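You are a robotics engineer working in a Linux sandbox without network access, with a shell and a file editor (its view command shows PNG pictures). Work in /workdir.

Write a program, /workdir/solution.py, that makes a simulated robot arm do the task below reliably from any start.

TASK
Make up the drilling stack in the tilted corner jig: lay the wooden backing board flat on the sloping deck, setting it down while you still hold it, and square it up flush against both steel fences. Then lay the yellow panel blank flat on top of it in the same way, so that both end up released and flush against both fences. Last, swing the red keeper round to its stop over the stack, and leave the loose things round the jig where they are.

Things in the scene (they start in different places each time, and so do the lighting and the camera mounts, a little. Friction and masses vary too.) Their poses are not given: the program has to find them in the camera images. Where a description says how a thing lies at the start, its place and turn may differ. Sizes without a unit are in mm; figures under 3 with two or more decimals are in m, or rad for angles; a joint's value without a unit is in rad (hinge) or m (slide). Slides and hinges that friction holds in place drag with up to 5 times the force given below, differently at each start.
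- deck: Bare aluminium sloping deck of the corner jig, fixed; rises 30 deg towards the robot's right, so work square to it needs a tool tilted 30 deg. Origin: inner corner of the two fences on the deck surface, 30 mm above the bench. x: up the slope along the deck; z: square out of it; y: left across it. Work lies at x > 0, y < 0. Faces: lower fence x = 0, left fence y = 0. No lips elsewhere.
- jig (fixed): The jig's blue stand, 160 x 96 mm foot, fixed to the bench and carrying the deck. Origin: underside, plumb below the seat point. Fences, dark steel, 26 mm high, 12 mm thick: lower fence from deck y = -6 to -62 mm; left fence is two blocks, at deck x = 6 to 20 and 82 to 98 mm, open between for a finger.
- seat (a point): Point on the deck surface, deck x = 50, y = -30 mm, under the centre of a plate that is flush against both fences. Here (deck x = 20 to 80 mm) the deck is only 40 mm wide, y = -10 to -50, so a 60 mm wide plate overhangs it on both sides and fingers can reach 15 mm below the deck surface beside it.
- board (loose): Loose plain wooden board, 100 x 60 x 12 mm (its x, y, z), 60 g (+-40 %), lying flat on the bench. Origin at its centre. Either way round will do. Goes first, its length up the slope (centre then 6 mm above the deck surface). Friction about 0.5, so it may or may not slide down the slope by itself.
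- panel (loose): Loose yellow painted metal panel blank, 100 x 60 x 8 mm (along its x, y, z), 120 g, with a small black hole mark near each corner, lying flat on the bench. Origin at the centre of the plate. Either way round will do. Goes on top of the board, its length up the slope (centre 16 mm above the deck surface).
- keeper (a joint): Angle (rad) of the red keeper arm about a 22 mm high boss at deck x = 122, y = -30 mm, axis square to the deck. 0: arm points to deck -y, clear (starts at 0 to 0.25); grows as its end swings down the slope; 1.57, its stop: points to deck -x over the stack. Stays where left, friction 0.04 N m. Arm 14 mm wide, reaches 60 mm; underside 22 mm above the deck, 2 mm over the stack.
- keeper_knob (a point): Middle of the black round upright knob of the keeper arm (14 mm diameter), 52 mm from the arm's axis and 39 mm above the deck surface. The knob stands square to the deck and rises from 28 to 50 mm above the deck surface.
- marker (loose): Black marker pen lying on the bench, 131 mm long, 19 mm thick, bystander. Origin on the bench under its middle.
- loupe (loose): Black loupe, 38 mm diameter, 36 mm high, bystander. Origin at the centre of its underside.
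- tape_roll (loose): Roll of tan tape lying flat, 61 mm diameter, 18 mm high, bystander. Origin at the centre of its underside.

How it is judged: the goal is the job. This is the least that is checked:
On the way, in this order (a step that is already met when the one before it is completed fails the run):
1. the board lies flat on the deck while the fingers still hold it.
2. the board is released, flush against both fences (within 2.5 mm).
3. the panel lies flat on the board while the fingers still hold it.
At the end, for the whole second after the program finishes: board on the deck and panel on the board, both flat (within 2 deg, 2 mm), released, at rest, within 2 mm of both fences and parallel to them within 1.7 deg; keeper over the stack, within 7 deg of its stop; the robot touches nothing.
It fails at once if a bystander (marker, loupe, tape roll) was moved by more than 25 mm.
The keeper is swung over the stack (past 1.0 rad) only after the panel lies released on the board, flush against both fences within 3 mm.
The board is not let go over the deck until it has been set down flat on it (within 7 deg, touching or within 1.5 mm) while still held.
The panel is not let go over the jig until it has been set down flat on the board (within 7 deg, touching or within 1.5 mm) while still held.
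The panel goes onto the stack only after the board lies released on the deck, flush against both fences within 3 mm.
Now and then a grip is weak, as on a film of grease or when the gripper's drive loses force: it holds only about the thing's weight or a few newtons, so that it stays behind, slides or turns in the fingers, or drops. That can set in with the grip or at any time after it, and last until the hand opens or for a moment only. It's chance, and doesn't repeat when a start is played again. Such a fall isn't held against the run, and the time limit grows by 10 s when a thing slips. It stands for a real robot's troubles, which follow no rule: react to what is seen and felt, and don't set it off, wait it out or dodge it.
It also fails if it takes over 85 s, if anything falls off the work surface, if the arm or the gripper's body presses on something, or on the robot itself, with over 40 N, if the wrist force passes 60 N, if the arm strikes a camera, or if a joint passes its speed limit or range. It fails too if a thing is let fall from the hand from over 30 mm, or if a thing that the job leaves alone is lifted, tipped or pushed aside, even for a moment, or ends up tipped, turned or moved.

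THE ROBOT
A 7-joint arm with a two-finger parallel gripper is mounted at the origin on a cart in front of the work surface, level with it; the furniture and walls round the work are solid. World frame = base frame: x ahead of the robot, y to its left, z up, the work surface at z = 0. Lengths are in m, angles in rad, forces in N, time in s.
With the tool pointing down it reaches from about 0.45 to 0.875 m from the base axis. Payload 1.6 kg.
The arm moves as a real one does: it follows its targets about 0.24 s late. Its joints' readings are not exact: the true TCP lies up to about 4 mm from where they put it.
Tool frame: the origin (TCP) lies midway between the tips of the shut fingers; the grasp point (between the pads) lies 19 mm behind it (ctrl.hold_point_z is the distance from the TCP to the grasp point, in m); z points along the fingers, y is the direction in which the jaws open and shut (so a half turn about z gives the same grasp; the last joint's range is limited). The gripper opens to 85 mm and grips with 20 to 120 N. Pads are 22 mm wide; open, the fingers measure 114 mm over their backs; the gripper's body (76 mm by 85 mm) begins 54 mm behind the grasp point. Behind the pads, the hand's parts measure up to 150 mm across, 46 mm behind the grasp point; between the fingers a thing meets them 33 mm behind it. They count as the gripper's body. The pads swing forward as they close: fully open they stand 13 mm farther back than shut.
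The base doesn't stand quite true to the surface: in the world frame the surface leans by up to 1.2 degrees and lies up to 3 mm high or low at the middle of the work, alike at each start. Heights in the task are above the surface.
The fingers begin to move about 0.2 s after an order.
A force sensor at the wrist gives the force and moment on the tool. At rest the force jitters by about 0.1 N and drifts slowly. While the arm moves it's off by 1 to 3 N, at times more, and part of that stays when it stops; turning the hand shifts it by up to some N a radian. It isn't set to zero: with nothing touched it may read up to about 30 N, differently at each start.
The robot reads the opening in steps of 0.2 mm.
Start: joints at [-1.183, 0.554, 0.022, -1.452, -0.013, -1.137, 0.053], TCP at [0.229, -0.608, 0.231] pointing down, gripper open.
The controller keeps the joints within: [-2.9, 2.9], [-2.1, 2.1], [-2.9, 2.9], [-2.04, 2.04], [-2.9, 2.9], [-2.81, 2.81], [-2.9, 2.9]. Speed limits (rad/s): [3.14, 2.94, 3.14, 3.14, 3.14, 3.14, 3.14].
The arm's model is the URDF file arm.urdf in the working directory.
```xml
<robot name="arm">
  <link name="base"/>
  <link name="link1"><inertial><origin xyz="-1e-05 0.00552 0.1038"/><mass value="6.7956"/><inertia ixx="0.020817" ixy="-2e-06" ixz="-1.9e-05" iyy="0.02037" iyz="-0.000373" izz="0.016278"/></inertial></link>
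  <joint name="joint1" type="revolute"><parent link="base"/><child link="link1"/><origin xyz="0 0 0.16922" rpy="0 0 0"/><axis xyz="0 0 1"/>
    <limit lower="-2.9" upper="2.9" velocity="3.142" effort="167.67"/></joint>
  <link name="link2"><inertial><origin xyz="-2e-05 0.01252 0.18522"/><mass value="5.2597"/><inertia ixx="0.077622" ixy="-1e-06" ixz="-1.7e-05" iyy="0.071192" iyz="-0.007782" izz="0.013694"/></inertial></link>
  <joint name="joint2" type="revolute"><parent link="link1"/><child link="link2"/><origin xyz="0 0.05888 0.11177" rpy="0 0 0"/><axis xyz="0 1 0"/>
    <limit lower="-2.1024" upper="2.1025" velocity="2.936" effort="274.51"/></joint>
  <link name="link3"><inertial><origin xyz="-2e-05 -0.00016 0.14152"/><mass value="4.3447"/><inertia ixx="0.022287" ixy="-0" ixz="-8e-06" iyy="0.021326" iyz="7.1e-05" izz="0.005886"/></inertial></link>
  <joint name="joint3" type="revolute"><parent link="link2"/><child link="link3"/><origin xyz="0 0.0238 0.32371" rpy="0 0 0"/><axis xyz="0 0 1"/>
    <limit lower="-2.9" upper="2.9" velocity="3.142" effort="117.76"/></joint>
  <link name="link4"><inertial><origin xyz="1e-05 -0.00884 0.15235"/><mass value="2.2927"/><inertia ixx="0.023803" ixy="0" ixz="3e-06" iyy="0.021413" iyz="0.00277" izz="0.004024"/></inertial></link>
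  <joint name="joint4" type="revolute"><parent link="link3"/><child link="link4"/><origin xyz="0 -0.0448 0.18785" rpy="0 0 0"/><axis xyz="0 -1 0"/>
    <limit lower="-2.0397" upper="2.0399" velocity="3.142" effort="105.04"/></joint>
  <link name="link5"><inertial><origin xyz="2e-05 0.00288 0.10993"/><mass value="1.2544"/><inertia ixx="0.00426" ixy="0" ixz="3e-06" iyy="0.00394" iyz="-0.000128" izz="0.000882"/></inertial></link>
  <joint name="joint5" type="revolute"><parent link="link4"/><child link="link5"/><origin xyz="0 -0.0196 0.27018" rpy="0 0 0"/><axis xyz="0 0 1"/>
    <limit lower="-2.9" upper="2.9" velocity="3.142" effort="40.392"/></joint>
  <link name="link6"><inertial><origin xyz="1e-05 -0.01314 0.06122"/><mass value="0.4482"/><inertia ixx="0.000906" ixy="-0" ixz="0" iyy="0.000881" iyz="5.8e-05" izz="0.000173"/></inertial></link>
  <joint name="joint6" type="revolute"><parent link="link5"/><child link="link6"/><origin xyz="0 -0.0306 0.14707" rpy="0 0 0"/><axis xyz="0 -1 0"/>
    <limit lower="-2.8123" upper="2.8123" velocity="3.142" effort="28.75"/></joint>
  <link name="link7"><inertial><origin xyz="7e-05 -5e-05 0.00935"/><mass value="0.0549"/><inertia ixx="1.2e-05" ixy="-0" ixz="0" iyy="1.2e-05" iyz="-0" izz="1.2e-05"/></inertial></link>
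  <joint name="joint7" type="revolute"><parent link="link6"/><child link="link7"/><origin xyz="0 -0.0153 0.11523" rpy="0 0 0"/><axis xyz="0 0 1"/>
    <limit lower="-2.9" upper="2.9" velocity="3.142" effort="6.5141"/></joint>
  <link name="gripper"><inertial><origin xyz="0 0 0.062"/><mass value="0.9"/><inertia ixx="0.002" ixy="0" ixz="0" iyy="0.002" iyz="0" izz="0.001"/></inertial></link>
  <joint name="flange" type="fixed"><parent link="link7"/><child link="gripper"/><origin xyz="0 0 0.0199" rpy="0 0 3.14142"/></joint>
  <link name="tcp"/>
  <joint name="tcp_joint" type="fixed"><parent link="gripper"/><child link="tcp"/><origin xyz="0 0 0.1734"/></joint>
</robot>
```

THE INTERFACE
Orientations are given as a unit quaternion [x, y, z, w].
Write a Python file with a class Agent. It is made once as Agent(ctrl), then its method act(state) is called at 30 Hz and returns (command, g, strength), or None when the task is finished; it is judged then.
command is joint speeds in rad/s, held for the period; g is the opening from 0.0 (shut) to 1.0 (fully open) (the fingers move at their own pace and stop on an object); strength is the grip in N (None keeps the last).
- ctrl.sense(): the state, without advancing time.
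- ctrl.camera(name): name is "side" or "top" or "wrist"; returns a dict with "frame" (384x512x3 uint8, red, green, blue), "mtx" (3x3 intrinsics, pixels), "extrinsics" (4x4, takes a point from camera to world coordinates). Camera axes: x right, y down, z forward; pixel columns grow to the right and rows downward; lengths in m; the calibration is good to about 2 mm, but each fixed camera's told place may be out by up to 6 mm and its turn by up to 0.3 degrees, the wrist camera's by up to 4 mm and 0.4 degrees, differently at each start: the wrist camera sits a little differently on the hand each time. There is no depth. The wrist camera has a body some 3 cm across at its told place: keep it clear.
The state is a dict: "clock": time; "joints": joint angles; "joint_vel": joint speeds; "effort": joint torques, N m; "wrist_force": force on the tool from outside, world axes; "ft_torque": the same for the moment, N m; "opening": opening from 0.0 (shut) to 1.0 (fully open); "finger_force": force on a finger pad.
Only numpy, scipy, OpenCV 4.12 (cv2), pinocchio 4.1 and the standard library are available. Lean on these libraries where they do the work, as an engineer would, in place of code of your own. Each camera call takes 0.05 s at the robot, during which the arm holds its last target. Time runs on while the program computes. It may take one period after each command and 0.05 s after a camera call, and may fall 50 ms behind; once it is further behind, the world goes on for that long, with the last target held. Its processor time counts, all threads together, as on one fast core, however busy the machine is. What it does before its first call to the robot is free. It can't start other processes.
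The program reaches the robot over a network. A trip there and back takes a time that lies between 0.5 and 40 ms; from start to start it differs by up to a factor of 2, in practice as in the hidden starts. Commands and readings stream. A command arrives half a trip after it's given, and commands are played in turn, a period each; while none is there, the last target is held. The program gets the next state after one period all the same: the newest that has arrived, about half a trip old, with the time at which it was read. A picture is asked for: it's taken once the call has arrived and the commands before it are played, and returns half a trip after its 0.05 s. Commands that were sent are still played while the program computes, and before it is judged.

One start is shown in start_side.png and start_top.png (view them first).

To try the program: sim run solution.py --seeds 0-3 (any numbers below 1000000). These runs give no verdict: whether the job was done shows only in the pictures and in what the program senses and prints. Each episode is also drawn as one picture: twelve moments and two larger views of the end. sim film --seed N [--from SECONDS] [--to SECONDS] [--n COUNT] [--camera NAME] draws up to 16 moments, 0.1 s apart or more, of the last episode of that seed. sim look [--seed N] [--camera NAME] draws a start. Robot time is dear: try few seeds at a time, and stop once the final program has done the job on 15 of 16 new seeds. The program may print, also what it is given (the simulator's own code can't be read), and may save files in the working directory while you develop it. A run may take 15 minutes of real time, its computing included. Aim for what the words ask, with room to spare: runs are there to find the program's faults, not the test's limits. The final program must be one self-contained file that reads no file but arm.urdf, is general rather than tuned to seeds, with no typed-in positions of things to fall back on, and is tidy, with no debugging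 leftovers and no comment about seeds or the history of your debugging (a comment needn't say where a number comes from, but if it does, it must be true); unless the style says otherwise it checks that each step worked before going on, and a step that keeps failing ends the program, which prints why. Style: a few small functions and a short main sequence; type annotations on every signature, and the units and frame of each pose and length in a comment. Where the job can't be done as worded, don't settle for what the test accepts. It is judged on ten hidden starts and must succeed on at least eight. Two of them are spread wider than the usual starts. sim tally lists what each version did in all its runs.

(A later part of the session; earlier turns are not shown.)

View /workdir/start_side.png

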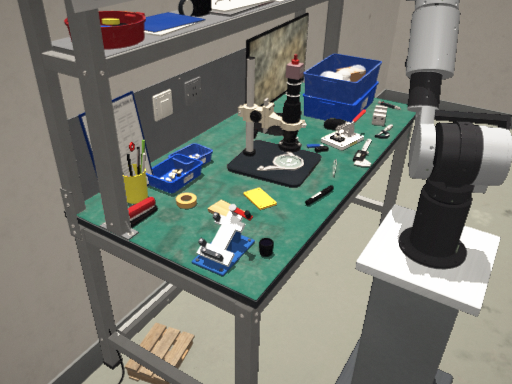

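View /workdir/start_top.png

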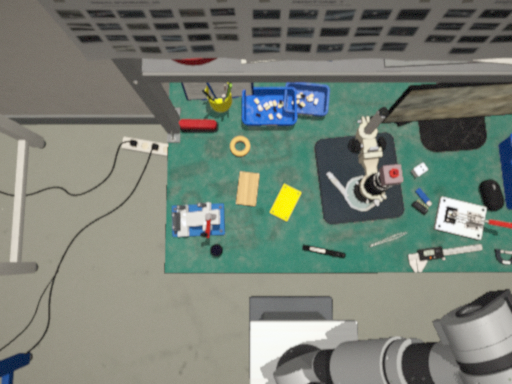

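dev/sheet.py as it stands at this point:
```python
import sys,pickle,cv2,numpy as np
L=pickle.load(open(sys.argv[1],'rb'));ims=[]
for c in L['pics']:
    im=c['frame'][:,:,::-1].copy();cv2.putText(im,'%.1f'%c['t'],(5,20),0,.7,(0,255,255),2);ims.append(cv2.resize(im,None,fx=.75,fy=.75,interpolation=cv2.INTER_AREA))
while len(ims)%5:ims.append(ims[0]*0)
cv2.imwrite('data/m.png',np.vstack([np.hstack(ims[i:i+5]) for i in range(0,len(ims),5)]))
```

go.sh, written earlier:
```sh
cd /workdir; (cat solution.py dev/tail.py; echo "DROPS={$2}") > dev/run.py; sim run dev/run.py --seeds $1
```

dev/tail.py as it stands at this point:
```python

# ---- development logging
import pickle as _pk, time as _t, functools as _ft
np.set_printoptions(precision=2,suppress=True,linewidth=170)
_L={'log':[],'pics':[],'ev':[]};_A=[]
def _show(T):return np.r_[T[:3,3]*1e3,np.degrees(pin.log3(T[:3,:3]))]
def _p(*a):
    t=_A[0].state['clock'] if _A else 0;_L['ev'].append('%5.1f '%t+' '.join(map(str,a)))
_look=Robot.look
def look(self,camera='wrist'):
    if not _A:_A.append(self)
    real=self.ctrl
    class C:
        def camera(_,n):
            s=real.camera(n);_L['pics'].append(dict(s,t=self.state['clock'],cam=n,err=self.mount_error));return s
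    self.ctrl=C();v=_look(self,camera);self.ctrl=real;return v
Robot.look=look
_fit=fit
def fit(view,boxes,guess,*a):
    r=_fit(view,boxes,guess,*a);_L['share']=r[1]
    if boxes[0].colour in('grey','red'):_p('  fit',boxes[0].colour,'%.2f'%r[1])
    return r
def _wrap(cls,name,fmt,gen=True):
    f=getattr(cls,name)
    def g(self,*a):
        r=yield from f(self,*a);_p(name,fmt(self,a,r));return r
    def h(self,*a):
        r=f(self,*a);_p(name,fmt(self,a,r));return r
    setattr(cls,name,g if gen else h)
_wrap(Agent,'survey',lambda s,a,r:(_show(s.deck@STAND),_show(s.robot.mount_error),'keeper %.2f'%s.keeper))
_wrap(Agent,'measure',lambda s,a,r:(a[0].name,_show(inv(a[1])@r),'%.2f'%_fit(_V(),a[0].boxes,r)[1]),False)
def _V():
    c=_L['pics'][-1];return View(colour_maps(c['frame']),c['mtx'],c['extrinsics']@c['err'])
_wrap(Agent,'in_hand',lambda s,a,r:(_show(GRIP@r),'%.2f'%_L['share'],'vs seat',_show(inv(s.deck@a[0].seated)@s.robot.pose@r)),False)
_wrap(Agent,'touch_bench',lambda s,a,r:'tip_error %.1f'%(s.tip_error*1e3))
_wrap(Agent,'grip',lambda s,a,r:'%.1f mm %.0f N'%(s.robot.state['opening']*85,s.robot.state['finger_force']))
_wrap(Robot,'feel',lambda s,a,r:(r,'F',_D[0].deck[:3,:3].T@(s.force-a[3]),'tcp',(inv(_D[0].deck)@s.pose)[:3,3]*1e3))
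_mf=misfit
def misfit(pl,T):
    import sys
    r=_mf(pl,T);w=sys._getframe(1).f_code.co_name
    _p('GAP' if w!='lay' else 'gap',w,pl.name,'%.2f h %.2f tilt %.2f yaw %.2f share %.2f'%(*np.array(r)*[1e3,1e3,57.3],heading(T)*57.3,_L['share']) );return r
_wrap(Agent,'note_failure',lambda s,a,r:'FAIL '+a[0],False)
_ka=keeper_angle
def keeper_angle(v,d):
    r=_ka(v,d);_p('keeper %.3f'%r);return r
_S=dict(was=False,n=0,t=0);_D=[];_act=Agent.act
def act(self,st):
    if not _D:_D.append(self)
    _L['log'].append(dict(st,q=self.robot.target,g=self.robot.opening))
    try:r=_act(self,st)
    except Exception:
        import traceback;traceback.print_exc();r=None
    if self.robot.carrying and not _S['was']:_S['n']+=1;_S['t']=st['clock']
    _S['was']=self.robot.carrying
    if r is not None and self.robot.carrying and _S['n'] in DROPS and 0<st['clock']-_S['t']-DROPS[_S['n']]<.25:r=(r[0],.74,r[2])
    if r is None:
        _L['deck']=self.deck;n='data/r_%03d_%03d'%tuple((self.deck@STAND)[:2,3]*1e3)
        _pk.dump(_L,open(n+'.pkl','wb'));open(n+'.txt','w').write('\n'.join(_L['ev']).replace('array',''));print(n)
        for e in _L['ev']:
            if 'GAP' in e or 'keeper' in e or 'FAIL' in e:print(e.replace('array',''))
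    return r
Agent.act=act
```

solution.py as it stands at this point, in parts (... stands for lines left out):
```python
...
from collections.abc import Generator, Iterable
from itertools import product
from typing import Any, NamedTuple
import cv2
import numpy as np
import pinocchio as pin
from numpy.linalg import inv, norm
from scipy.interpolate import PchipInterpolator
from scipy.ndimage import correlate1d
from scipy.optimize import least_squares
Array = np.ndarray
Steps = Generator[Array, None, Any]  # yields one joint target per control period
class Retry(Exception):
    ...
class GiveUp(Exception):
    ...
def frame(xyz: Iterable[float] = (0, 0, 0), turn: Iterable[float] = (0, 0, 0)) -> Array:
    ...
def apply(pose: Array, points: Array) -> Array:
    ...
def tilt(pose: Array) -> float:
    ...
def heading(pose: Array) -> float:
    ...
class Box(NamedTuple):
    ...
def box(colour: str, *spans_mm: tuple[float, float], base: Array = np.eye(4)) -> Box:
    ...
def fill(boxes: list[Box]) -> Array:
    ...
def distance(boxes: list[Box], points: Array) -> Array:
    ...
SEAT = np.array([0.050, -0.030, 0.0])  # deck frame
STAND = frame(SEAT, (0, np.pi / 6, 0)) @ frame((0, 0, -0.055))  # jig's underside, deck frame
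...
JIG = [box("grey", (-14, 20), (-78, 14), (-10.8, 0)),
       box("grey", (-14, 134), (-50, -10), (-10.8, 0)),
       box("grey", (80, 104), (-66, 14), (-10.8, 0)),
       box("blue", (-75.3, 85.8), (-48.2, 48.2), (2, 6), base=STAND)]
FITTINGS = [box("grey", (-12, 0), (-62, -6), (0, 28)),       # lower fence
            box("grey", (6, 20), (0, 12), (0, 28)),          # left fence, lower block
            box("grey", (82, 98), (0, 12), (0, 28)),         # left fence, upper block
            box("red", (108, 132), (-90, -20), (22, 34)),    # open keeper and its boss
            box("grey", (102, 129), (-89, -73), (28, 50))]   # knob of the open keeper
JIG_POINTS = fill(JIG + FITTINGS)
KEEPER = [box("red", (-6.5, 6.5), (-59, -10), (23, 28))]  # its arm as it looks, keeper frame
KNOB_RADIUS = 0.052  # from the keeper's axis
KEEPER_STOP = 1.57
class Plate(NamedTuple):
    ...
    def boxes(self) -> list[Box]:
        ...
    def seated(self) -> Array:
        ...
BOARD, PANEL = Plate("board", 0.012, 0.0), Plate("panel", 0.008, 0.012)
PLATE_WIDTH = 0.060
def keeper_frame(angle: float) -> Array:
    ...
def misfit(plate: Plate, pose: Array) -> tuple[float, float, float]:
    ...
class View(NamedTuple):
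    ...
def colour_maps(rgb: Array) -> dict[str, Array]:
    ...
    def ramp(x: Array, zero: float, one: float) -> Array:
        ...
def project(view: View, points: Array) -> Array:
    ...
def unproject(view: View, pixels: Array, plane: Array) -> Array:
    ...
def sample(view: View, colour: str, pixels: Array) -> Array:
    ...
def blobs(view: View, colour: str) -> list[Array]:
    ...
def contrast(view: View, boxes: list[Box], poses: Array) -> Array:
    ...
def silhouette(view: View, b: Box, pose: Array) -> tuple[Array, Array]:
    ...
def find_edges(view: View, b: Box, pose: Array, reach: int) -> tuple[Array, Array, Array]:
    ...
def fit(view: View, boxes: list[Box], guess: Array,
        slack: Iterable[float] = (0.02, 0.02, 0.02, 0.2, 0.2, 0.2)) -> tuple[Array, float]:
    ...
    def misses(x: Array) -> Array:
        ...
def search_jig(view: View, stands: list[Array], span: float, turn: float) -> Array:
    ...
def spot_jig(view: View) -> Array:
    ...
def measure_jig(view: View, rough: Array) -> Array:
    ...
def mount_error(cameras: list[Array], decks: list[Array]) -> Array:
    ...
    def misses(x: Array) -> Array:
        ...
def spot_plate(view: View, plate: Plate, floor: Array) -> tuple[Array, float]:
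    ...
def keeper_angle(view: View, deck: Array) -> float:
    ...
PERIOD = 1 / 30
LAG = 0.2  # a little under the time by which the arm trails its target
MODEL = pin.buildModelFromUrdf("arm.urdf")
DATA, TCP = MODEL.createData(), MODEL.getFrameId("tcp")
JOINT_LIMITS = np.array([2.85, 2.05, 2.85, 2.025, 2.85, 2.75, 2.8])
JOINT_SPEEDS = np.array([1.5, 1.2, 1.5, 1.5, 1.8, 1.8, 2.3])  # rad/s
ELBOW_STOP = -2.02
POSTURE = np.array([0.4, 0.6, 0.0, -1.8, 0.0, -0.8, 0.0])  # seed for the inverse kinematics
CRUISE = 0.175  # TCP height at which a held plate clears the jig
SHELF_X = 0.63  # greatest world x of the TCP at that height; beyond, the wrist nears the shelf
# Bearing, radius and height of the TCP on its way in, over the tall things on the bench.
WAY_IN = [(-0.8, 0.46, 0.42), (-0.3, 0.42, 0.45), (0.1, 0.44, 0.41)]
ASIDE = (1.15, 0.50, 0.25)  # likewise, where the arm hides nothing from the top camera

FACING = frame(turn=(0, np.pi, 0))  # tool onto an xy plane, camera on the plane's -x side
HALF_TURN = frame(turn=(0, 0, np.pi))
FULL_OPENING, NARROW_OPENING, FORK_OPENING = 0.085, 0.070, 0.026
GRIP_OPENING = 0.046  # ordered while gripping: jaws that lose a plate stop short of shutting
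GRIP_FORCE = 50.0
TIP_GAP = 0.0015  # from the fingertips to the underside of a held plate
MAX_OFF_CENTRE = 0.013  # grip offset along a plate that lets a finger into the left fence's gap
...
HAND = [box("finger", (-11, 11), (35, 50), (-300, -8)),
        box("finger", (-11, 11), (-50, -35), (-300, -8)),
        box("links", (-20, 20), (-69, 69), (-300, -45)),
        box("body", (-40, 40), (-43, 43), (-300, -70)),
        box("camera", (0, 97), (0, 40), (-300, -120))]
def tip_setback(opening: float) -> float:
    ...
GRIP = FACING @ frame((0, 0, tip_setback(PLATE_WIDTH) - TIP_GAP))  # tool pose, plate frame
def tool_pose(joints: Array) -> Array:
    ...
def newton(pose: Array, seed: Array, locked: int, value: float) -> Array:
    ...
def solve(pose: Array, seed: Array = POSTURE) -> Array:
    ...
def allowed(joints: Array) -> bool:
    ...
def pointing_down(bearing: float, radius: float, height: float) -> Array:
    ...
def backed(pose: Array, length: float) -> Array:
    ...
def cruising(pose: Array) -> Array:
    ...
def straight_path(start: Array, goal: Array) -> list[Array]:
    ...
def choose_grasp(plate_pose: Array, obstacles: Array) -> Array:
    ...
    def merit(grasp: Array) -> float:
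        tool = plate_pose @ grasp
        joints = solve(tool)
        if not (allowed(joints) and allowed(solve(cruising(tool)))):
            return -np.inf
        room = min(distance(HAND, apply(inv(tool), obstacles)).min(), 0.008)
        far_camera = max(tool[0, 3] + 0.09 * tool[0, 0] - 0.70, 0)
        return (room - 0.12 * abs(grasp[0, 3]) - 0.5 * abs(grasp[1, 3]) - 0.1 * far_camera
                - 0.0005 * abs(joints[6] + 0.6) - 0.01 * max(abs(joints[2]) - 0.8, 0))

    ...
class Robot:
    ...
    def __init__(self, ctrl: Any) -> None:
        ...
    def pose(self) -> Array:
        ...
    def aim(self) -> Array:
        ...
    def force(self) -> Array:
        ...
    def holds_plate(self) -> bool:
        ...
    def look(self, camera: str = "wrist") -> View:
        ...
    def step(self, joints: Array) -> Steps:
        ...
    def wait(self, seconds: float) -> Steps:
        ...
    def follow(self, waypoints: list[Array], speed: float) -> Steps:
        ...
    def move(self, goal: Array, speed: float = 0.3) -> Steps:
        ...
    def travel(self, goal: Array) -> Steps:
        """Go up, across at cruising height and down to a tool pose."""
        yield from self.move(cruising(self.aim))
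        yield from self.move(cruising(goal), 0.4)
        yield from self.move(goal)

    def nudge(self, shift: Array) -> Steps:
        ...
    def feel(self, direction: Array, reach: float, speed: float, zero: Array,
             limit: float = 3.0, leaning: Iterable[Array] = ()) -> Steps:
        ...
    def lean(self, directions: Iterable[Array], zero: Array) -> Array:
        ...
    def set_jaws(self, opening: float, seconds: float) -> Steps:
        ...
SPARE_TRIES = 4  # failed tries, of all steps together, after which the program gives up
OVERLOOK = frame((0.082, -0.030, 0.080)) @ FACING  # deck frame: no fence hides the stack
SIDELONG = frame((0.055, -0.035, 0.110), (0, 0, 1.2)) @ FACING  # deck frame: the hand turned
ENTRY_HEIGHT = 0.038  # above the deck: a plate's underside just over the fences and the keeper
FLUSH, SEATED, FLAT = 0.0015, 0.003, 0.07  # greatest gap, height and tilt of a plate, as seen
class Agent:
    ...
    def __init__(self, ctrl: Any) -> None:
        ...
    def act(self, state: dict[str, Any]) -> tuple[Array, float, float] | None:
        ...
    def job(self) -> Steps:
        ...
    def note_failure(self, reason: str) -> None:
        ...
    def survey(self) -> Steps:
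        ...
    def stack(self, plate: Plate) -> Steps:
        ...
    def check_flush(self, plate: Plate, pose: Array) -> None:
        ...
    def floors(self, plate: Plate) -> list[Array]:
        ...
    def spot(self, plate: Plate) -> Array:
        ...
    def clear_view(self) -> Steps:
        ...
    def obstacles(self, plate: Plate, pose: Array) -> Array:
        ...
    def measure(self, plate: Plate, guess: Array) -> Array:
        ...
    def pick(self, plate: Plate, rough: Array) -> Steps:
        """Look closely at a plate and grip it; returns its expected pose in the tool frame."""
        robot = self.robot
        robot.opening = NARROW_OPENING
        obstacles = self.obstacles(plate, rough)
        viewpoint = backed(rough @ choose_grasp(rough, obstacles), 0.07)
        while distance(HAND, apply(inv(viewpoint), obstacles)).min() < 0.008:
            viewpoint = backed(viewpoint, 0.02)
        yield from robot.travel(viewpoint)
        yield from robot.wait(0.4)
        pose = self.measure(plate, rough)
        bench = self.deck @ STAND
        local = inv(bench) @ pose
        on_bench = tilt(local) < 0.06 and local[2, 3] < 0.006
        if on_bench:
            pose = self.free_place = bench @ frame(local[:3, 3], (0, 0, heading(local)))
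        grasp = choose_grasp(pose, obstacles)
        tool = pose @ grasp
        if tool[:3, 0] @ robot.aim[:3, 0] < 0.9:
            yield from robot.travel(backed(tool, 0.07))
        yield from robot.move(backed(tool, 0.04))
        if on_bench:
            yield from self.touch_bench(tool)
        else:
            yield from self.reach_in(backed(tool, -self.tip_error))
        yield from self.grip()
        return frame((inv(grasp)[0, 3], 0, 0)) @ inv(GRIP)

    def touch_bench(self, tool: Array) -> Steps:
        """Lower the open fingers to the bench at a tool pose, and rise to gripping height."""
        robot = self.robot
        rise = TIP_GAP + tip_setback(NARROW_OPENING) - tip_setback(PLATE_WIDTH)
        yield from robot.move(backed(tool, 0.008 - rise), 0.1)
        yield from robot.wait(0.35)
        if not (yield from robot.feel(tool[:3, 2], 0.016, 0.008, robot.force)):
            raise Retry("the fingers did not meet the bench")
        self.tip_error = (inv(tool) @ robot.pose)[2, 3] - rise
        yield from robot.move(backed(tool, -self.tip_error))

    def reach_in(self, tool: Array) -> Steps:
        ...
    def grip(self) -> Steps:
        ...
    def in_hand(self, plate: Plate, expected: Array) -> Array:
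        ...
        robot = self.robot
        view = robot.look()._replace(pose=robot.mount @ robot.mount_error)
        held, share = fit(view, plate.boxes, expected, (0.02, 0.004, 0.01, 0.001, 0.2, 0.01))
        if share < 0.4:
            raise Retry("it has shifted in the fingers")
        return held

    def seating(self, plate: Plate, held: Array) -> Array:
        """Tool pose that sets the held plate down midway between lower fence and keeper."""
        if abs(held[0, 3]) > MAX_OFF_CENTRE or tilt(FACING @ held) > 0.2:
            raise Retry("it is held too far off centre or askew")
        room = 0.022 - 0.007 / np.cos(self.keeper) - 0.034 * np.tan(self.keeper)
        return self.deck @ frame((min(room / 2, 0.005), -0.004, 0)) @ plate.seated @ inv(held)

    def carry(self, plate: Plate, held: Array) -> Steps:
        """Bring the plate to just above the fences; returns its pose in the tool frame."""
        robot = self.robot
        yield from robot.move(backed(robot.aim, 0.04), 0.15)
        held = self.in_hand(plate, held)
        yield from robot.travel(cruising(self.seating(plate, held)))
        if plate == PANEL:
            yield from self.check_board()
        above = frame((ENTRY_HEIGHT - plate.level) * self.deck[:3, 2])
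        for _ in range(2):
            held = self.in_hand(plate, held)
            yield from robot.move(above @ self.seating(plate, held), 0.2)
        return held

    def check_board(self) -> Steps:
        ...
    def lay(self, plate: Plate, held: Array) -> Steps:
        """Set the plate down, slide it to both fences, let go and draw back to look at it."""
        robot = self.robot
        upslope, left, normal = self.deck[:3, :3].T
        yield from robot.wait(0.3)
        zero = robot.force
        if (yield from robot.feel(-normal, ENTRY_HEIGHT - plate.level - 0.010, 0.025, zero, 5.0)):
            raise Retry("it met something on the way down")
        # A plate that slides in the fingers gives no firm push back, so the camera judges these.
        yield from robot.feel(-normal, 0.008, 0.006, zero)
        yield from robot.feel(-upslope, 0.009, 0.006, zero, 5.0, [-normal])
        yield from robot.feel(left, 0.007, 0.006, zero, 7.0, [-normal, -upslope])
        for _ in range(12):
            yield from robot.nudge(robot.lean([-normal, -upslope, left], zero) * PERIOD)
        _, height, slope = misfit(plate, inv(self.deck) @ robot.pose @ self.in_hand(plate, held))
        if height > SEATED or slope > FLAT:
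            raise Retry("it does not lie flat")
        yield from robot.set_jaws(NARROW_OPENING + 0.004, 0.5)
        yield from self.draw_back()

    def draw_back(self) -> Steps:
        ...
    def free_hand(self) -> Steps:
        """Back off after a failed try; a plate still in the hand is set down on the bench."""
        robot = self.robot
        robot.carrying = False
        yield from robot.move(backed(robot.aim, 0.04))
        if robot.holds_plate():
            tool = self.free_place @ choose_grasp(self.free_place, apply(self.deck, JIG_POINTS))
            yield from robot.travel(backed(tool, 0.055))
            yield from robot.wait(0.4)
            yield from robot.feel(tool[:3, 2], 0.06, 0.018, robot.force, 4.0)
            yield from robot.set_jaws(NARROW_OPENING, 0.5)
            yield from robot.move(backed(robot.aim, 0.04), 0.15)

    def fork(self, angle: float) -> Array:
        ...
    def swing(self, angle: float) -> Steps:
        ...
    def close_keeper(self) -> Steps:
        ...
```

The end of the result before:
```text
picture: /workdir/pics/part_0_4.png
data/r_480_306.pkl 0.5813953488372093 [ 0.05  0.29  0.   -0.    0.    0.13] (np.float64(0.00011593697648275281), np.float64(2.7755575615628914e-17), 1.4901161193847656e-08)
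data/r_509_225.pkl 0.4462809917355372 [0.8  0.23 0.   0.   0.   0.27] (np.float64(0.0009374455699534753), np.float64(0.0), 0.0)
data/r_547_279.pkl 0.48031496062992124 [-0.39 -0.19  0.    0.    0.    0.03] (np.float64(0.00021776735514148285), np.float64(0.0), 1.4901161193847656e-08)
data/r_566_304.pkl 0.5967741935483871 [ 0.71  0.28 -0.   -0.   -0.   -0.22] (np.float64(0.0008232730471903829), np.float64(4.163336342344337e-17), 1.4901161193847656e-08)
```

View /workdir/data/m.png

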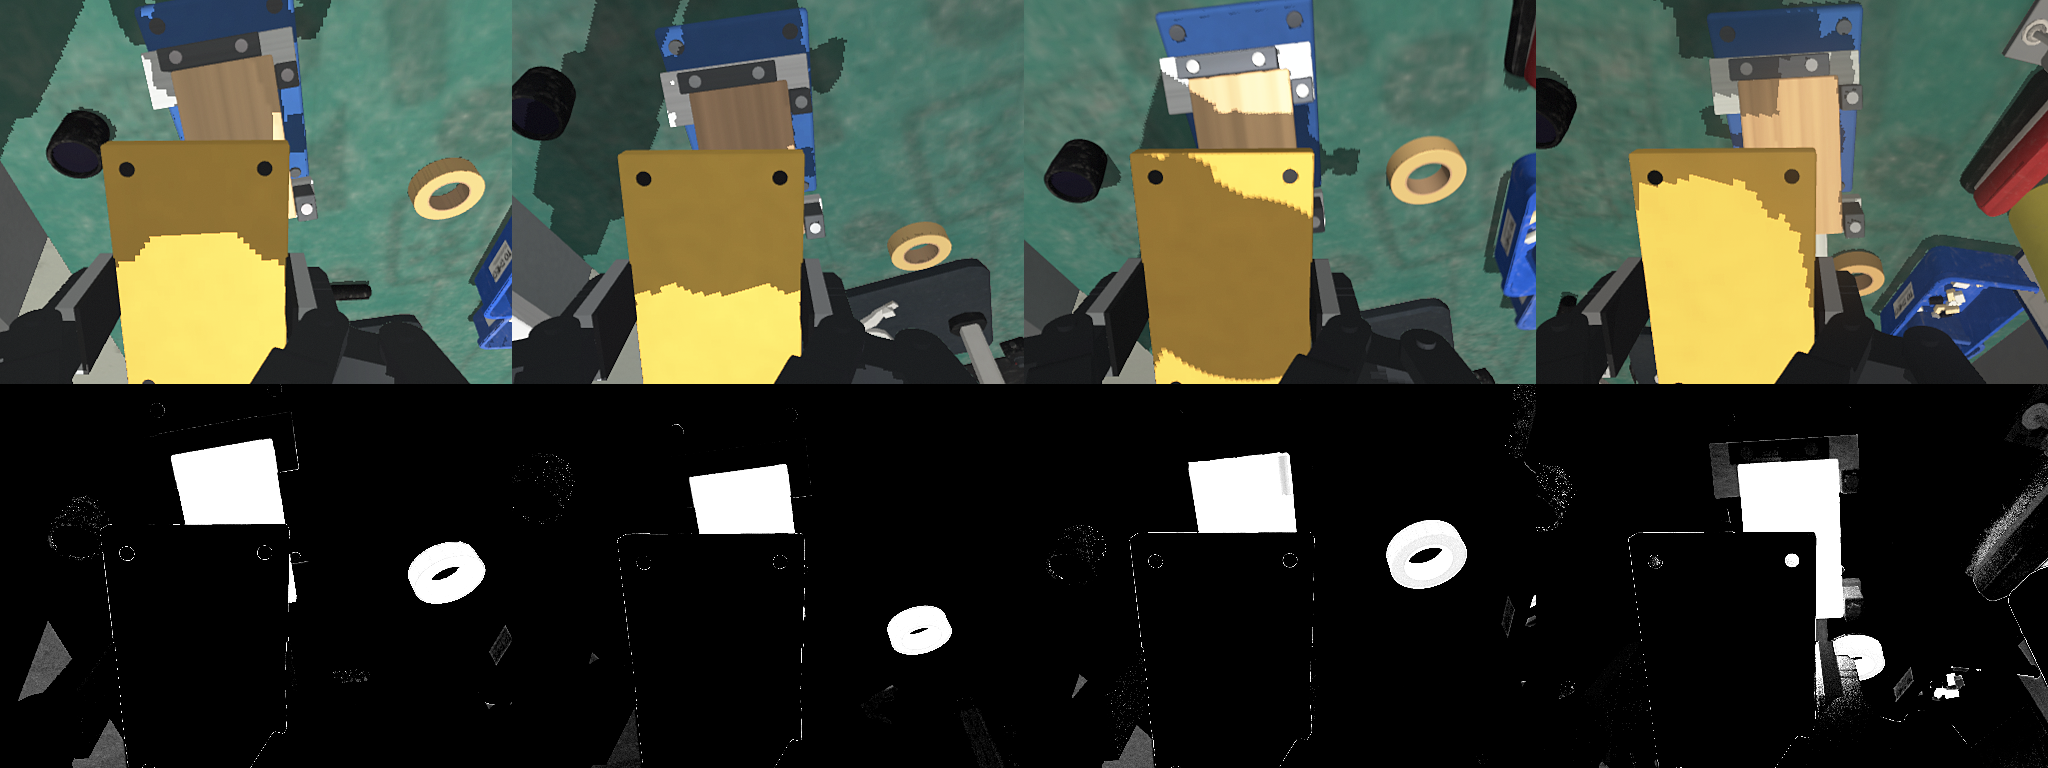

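```bash
cd /workdir; python3 - <<'E'
exec(open('dev/ed.py').read())
rep("""        yield from robot.travel(cruising(self.seating(plate, held)))
        if plate == PANEL:
""","""        self.seating(plate, held)
        yield from robot.travel(cruising(self.deck @ OVERLOOK))
        if plate == PANEL and self.failures:
""")
rep("""        self.seating(plate, held)
        yield from robot.travel""","""        yield from robot.travel""")
rep("""        if abs(held[0, 3]) > MAX_OFF_CENTRE or tilt(FACING @ held) > 0.2:
            raise Retry("it is held too far off centre or askew")
""","")
rep("""        held = self.in_hand(plate, held)
        yield from robot.travel(""","""        held = self.check_hold(plate, held)
        yield from robot.travel(""")
rep("""            held = self.in_hand(plate, held)
""","""            held = self.check_hold(plate, held)
""")
rep('''    def seating(self''','''    def check_hold(self, plate: Plate, expected: Array) -> Array:
        """As `in_hand`, but raise Retry unless the plate can go into the jig as it is held."""
        held = self.in_hand(plate, expected)
        if abs(held[0, 3]) > MAX_OFF_CENTRE or tilt(FACING @ held) > 0.2:
            raise Retry("it is held too far off centre or askew")
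        return held

    def seating(self''')
rep("- 0.010, 0.025, zero, 5.0","- 0.008, 0.014, zero, 5.0")
rep("0.06, 0.018, robot.force, 4.0","0.06, 0.011, robot.force, 4.0")
rep("0.016, 0.008, robot.force","0.016, 0.007, robot.force")
rep("yield from self.move(cruising(goal), 0.4)","yield from self.move(cruising(goal), 0.3 if self.carrying else 0.45)")
rep("""        far_camera = max(tool[0, 3] + 0.09 * tool[0, 0] - 0.70, 0)
        return (room - 0.12 * abs(grasp[0, 3]) - 0.5 * abs(grasp[1, 3]) - 0.1 * far_camera
""","""        camera = tool[:3, 3] + 0.09 * tool[:3, 0]
        astray = max(camera[0] - CAMERA_X, CAMERA_Y - camera[1], 0)
        return (room - 0.12 * abs(grasp[0, 3]) - 0.5 * abs(grasp[1, 3]) - 0.1 * astray
""")
rep("# Bearing, radius","CAMERA_X, CAMERA_Y = 0.70, -0.06  # world: beyond these the wrist camera nears tall furniture\n# Bearing, radius")
save()
t=open('dev/tail.py').read()
t=t.replace("    if r is None:\n","    if st['clock']>83.5 and not _S.get('saved') or r is None:\n        _S['saved']=1\n")
open('dev/tail.py','w').write(t)
E
sh dev/go.sh 4 "1:3.0,3:2.2"; grep -v "fit " $(ls -t data/r_*.txt | head -1); python3 dev/sheet.py $(ls -t data/r_*.pkl | head -1)
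```

View /workdir/data/m.png

```text
seed 4: ran (68.24 s, 0.42 s of it while the program computed)
  peaks (forces smoothed over 0.04 s; joint_speed as a share of its limit): {'wrist_N': 18.22, 'joint_speed': 0.67}
  printed:
    Trying again: board: it slipped out of the fingers.
    Trying again: panel: it slipped out of the fingers.
    Done: both plates are stacked flush and the keeper is at its stop.
    data/r_502_191
      5.1 keeper 0.025
      5.1 survey (([502.3 , 191.25,  -0.62,   0.07,  -0.22, -97.89]), ([ 0.26, -1.38, -0.43, -0.28,  0.17,  0.06]), 'keeper 0.03')
     13.9 note_failure FAIL board: it slipped out of the fingers
     32.7 GAP check_flush board 0.00 h 0.42 tilt 0.79 yaw 0.00 share 1.00
     41.8 note_failure FAIL panel: it slipped out of the fingers
     51.4 GAP check_board board 0.21 h 0.00 tilt 0.00 yaw -0.12 share 0.52
     60.4 GAP check_flush panel 0.20 h 0.59 tilt 0.86 yaw 0.03 share 1.00
     60.4 keeper 0.036
     66.8 keeper 1.573
     66.8 GAP check_flush panel 0.21 h 0.68 tilt 1.12 yaw 0.02 share 0.96
seed 4 drawn, picture: /workdir/pics/film_9_4.png
1 run
  5.1 keeper 0.025
  5.1 survey (([502.3 , 191.25,  -0.62,   0.07,  -0.22, -97.89]), ([ 0.26, -1.38, -0.43, -0.28,  0.17,  0.06]), 'keeper 0.03')
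  7.2 measure ('board', ([ 3.77,  0.52, -0.31,  0.61, -0.28, -0.91]), '1.00')
  9.2 feel (True, 'F', ([ 5.14, -1.44,  8.79]), 'tcp', ([ 91.01, 121.24, -91.46]))
  9.3 touch_bench tip_error -5.1
 10.0 grip 58.3 mm 54 N
 10.4 in_hand (([-0.83,  0.48, -3.64, -0.  , -0.41,  0.34]), '0.79', 'vs seat', ([ 53.41, 151.76, -70.11, -15.59,  26.88, -57.25]))
 12.2 in_hand (([-0.62,  0.26, -4.13,  0.  , -0.06,  0.17]), '0.71', 'vs seat', ([ 43.37,  19.76, 113.45,  -1.55,   4.15,  -7.96]))
 13.0 in_hand (([-0.63,  0.31, -4.05,  0.  , -0.35,  0.26]), '0.63', 'vs seat', ([12.55, -2.9 , 61.68, -0.02, -0.43,  0.2 ]))
 13.9 note_failure FAIL board: it slipped out of the fingers
 18.2 measure ('board', ([-2.57,  1.83,  0.89,  0.53,  0.57,  0.4 ]), '1.00')
 20.3 feel (True, 'F', ([ 4.73, -2.26,  8.4 ]), 'tcp', ([-99.28, -19.12,  19.68]))
 20.4 touch_bench tip_error -5.0
 21.1 grip 58.3 mm 54 N
 21.6 in_hand (([-0.62,  0.29, -4.36,  0.  ,  0.49,  0.08]), '0.78', 'vs seat', ([-137.16,   10.72,   40.43,    2.69,   30.32,   10.38]))
 22.9 in_hand (([-0.28,  0.28, -4.33,  0.  , -0.48,  0.2 ]), '0.71', 'vs seat', ([  0.96,   2.85, 136.9 ,  -0.49,   9.57,   3.79]))
 23.7 in_hand (([-0.31,  0.39, -4.04,  0.  , -0.72,  0.37]), '0.63', 'vs seat', ([11.89, -3.21, 62.44,  0.  , -0.43,  0.32]))
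 26.5 feel (False, 'F', ([-0.32, -0.52, -0.13]), 'tcp', ([ 55.29, -34.37,   8.57]))
 27.6 feel (True, 'F', ([-0.14, -1.15,  3.9 ]), 'tcp', ([ 55.25, -34.35,   0.09]))
 29.0 feel (True, 'F', ([5.68, 1.07, 1.47]), 'tcp', ([ 50.52, -34.  ,   0.2 ]))
 30.3 feel (False, 'F', ([ 4.62, -5.86,  2.67]), 'tcp', ([ 50.49, -30.02,   0.17]))
 30.7 in_hand (([ 4.38,  0.19, -4.51,  0.  ,  0.21,  0.04]), '0.63', 'vs seat', ([ 4.86,  0.21, -0.14, -0.25,  0.63, -0.19]))
 30.7 gap lay board 4.96 h 0.14 tilt 0.68 yaw -0.19 share 0.63
 32.7 measure ('board', ([-0.  ,  0.01, -0.42,  0.68, -0.4 ,  0.  ]), '0.99')
 32.7 GAP check_flush board 0.00 h 0.42 tilt 0.79 yaw 0.00 share 1.00
 35.8 measure ('panel', ([-1.02,  1.64, -1.49,  0.37,  0.43,  0.34]), '1.00')
 37.9 feel (True, 'F', ([ 6.2 , -1.68, 12.83]), 'tcp', ([ 165.78,  -76.02, -136.14]))
 38.0 touch_bench tip_error -5.0
 38.7 grip 58.1 mm 54 N
 39.1 in_hand (([-0.43,  0.19, -4.39, -0.  , -0.15, -0.13]), '0.83', 'vs seat', ([ 128.32,  -46.51, -127.58,  -43.42,    4.96, -161.27]))
 41.8 note_failure FAIL panel: it slipped out of the fingers
 45.9 measure ('panel', ([ 1.08,  1.79, -0.28,  0.56, -0.05,  1.14]), '0.93')
 48.0 feel (True, 'F', ([ 8.23, -2.02, 13.98]), 'tcp', ([ -19.92, -156.14,  -27.35]))
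 48.1 touch_bench tip_error -5.2
 48.8 grip 58.1 mm 54 N
 49.3 in_hand (([-0.1 ,  0.1 , -4.79, -0.  ,  0.38, -0.14]), '0.78', 'vs seat', ([ -58.09, -126.35,  -18.7 ,   17.68,   26.64,   67.  ]))
 51.4 GAP check_board board 0.21 h 0.00 tilt 0.00 yaw -0.12 share 0.52
 51.4 in_hand (([-0.08,  0.14, -4.83,  0.  , -0.01, -0.04]), '0.75', 'vs seat', ([ 32.61,  -1.81, 107.56,  -0.08,   0.34,   0.95]))
 52.2 in_hand (([-0.04,  0.18, -4.76, -0.  , -0.25,  0.09]), '0.75', 'vs seat', ([12.09, -3.12, 49.69,  0.  , -0.34,  0.21]))
 54.1 feel (False, 'F', ([-0.12, -0.16,  0.03]), 'tcp', ([ 54.97, -34.18,  20.96]))
 55.3 feel (True, 'F', ([ 0.28, -1.21,  5.62]), 'tcp', ([ 54.97, -34.19,  12.21]))
 56.7 feel (True, 'F', ([6.19, 0.85, 0.32]), 'tcp', ([ 50.13, -34.08,  12.38]))
 58.0 feel (False, 'F', ([ 4.82, -6.23,  2.75]), 'tcp', ([ 50.15, -29.99,  12.41]))
 58.5 in_hand (([ 2.33,  0.06, -4.71, -0.  ,  0.12, -0.12]), '0.68', 'vs seat', ([ 2.5 ,  0.09, -0.11, -0.3 ,  0.07, -0.21]))
 58.5 gap lay panel 2.61 h 0.11 tilt 0.31 yaw -0.21 share 0.68
 60.4 measure ('panel', ([-0.07, -0.17, -0.59, -0.11, -0.85,  0.03]), '1.00')
 60.4 GAP check_flush panel 0.20 h 0.59 tilt 0.86 yaw 0.03 share 1.00
 60.4 keeper 0.036
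 65.4 feel (True, 'F', ([-2.17, -7.19,  3.24]), 'tcp', ([ 69.94, -23.65,  35.  ]))
 66.8 keeper 1.573
 66.8 measure ('panel', ([ 0.09, -0.19, -0.68, -0.75, -0.83,  0.01]), '0.96')
 66.8 GAP check_flush panel 0.21 h 0.68 tilt 1.12 yaw 0.02 share 0.96
```

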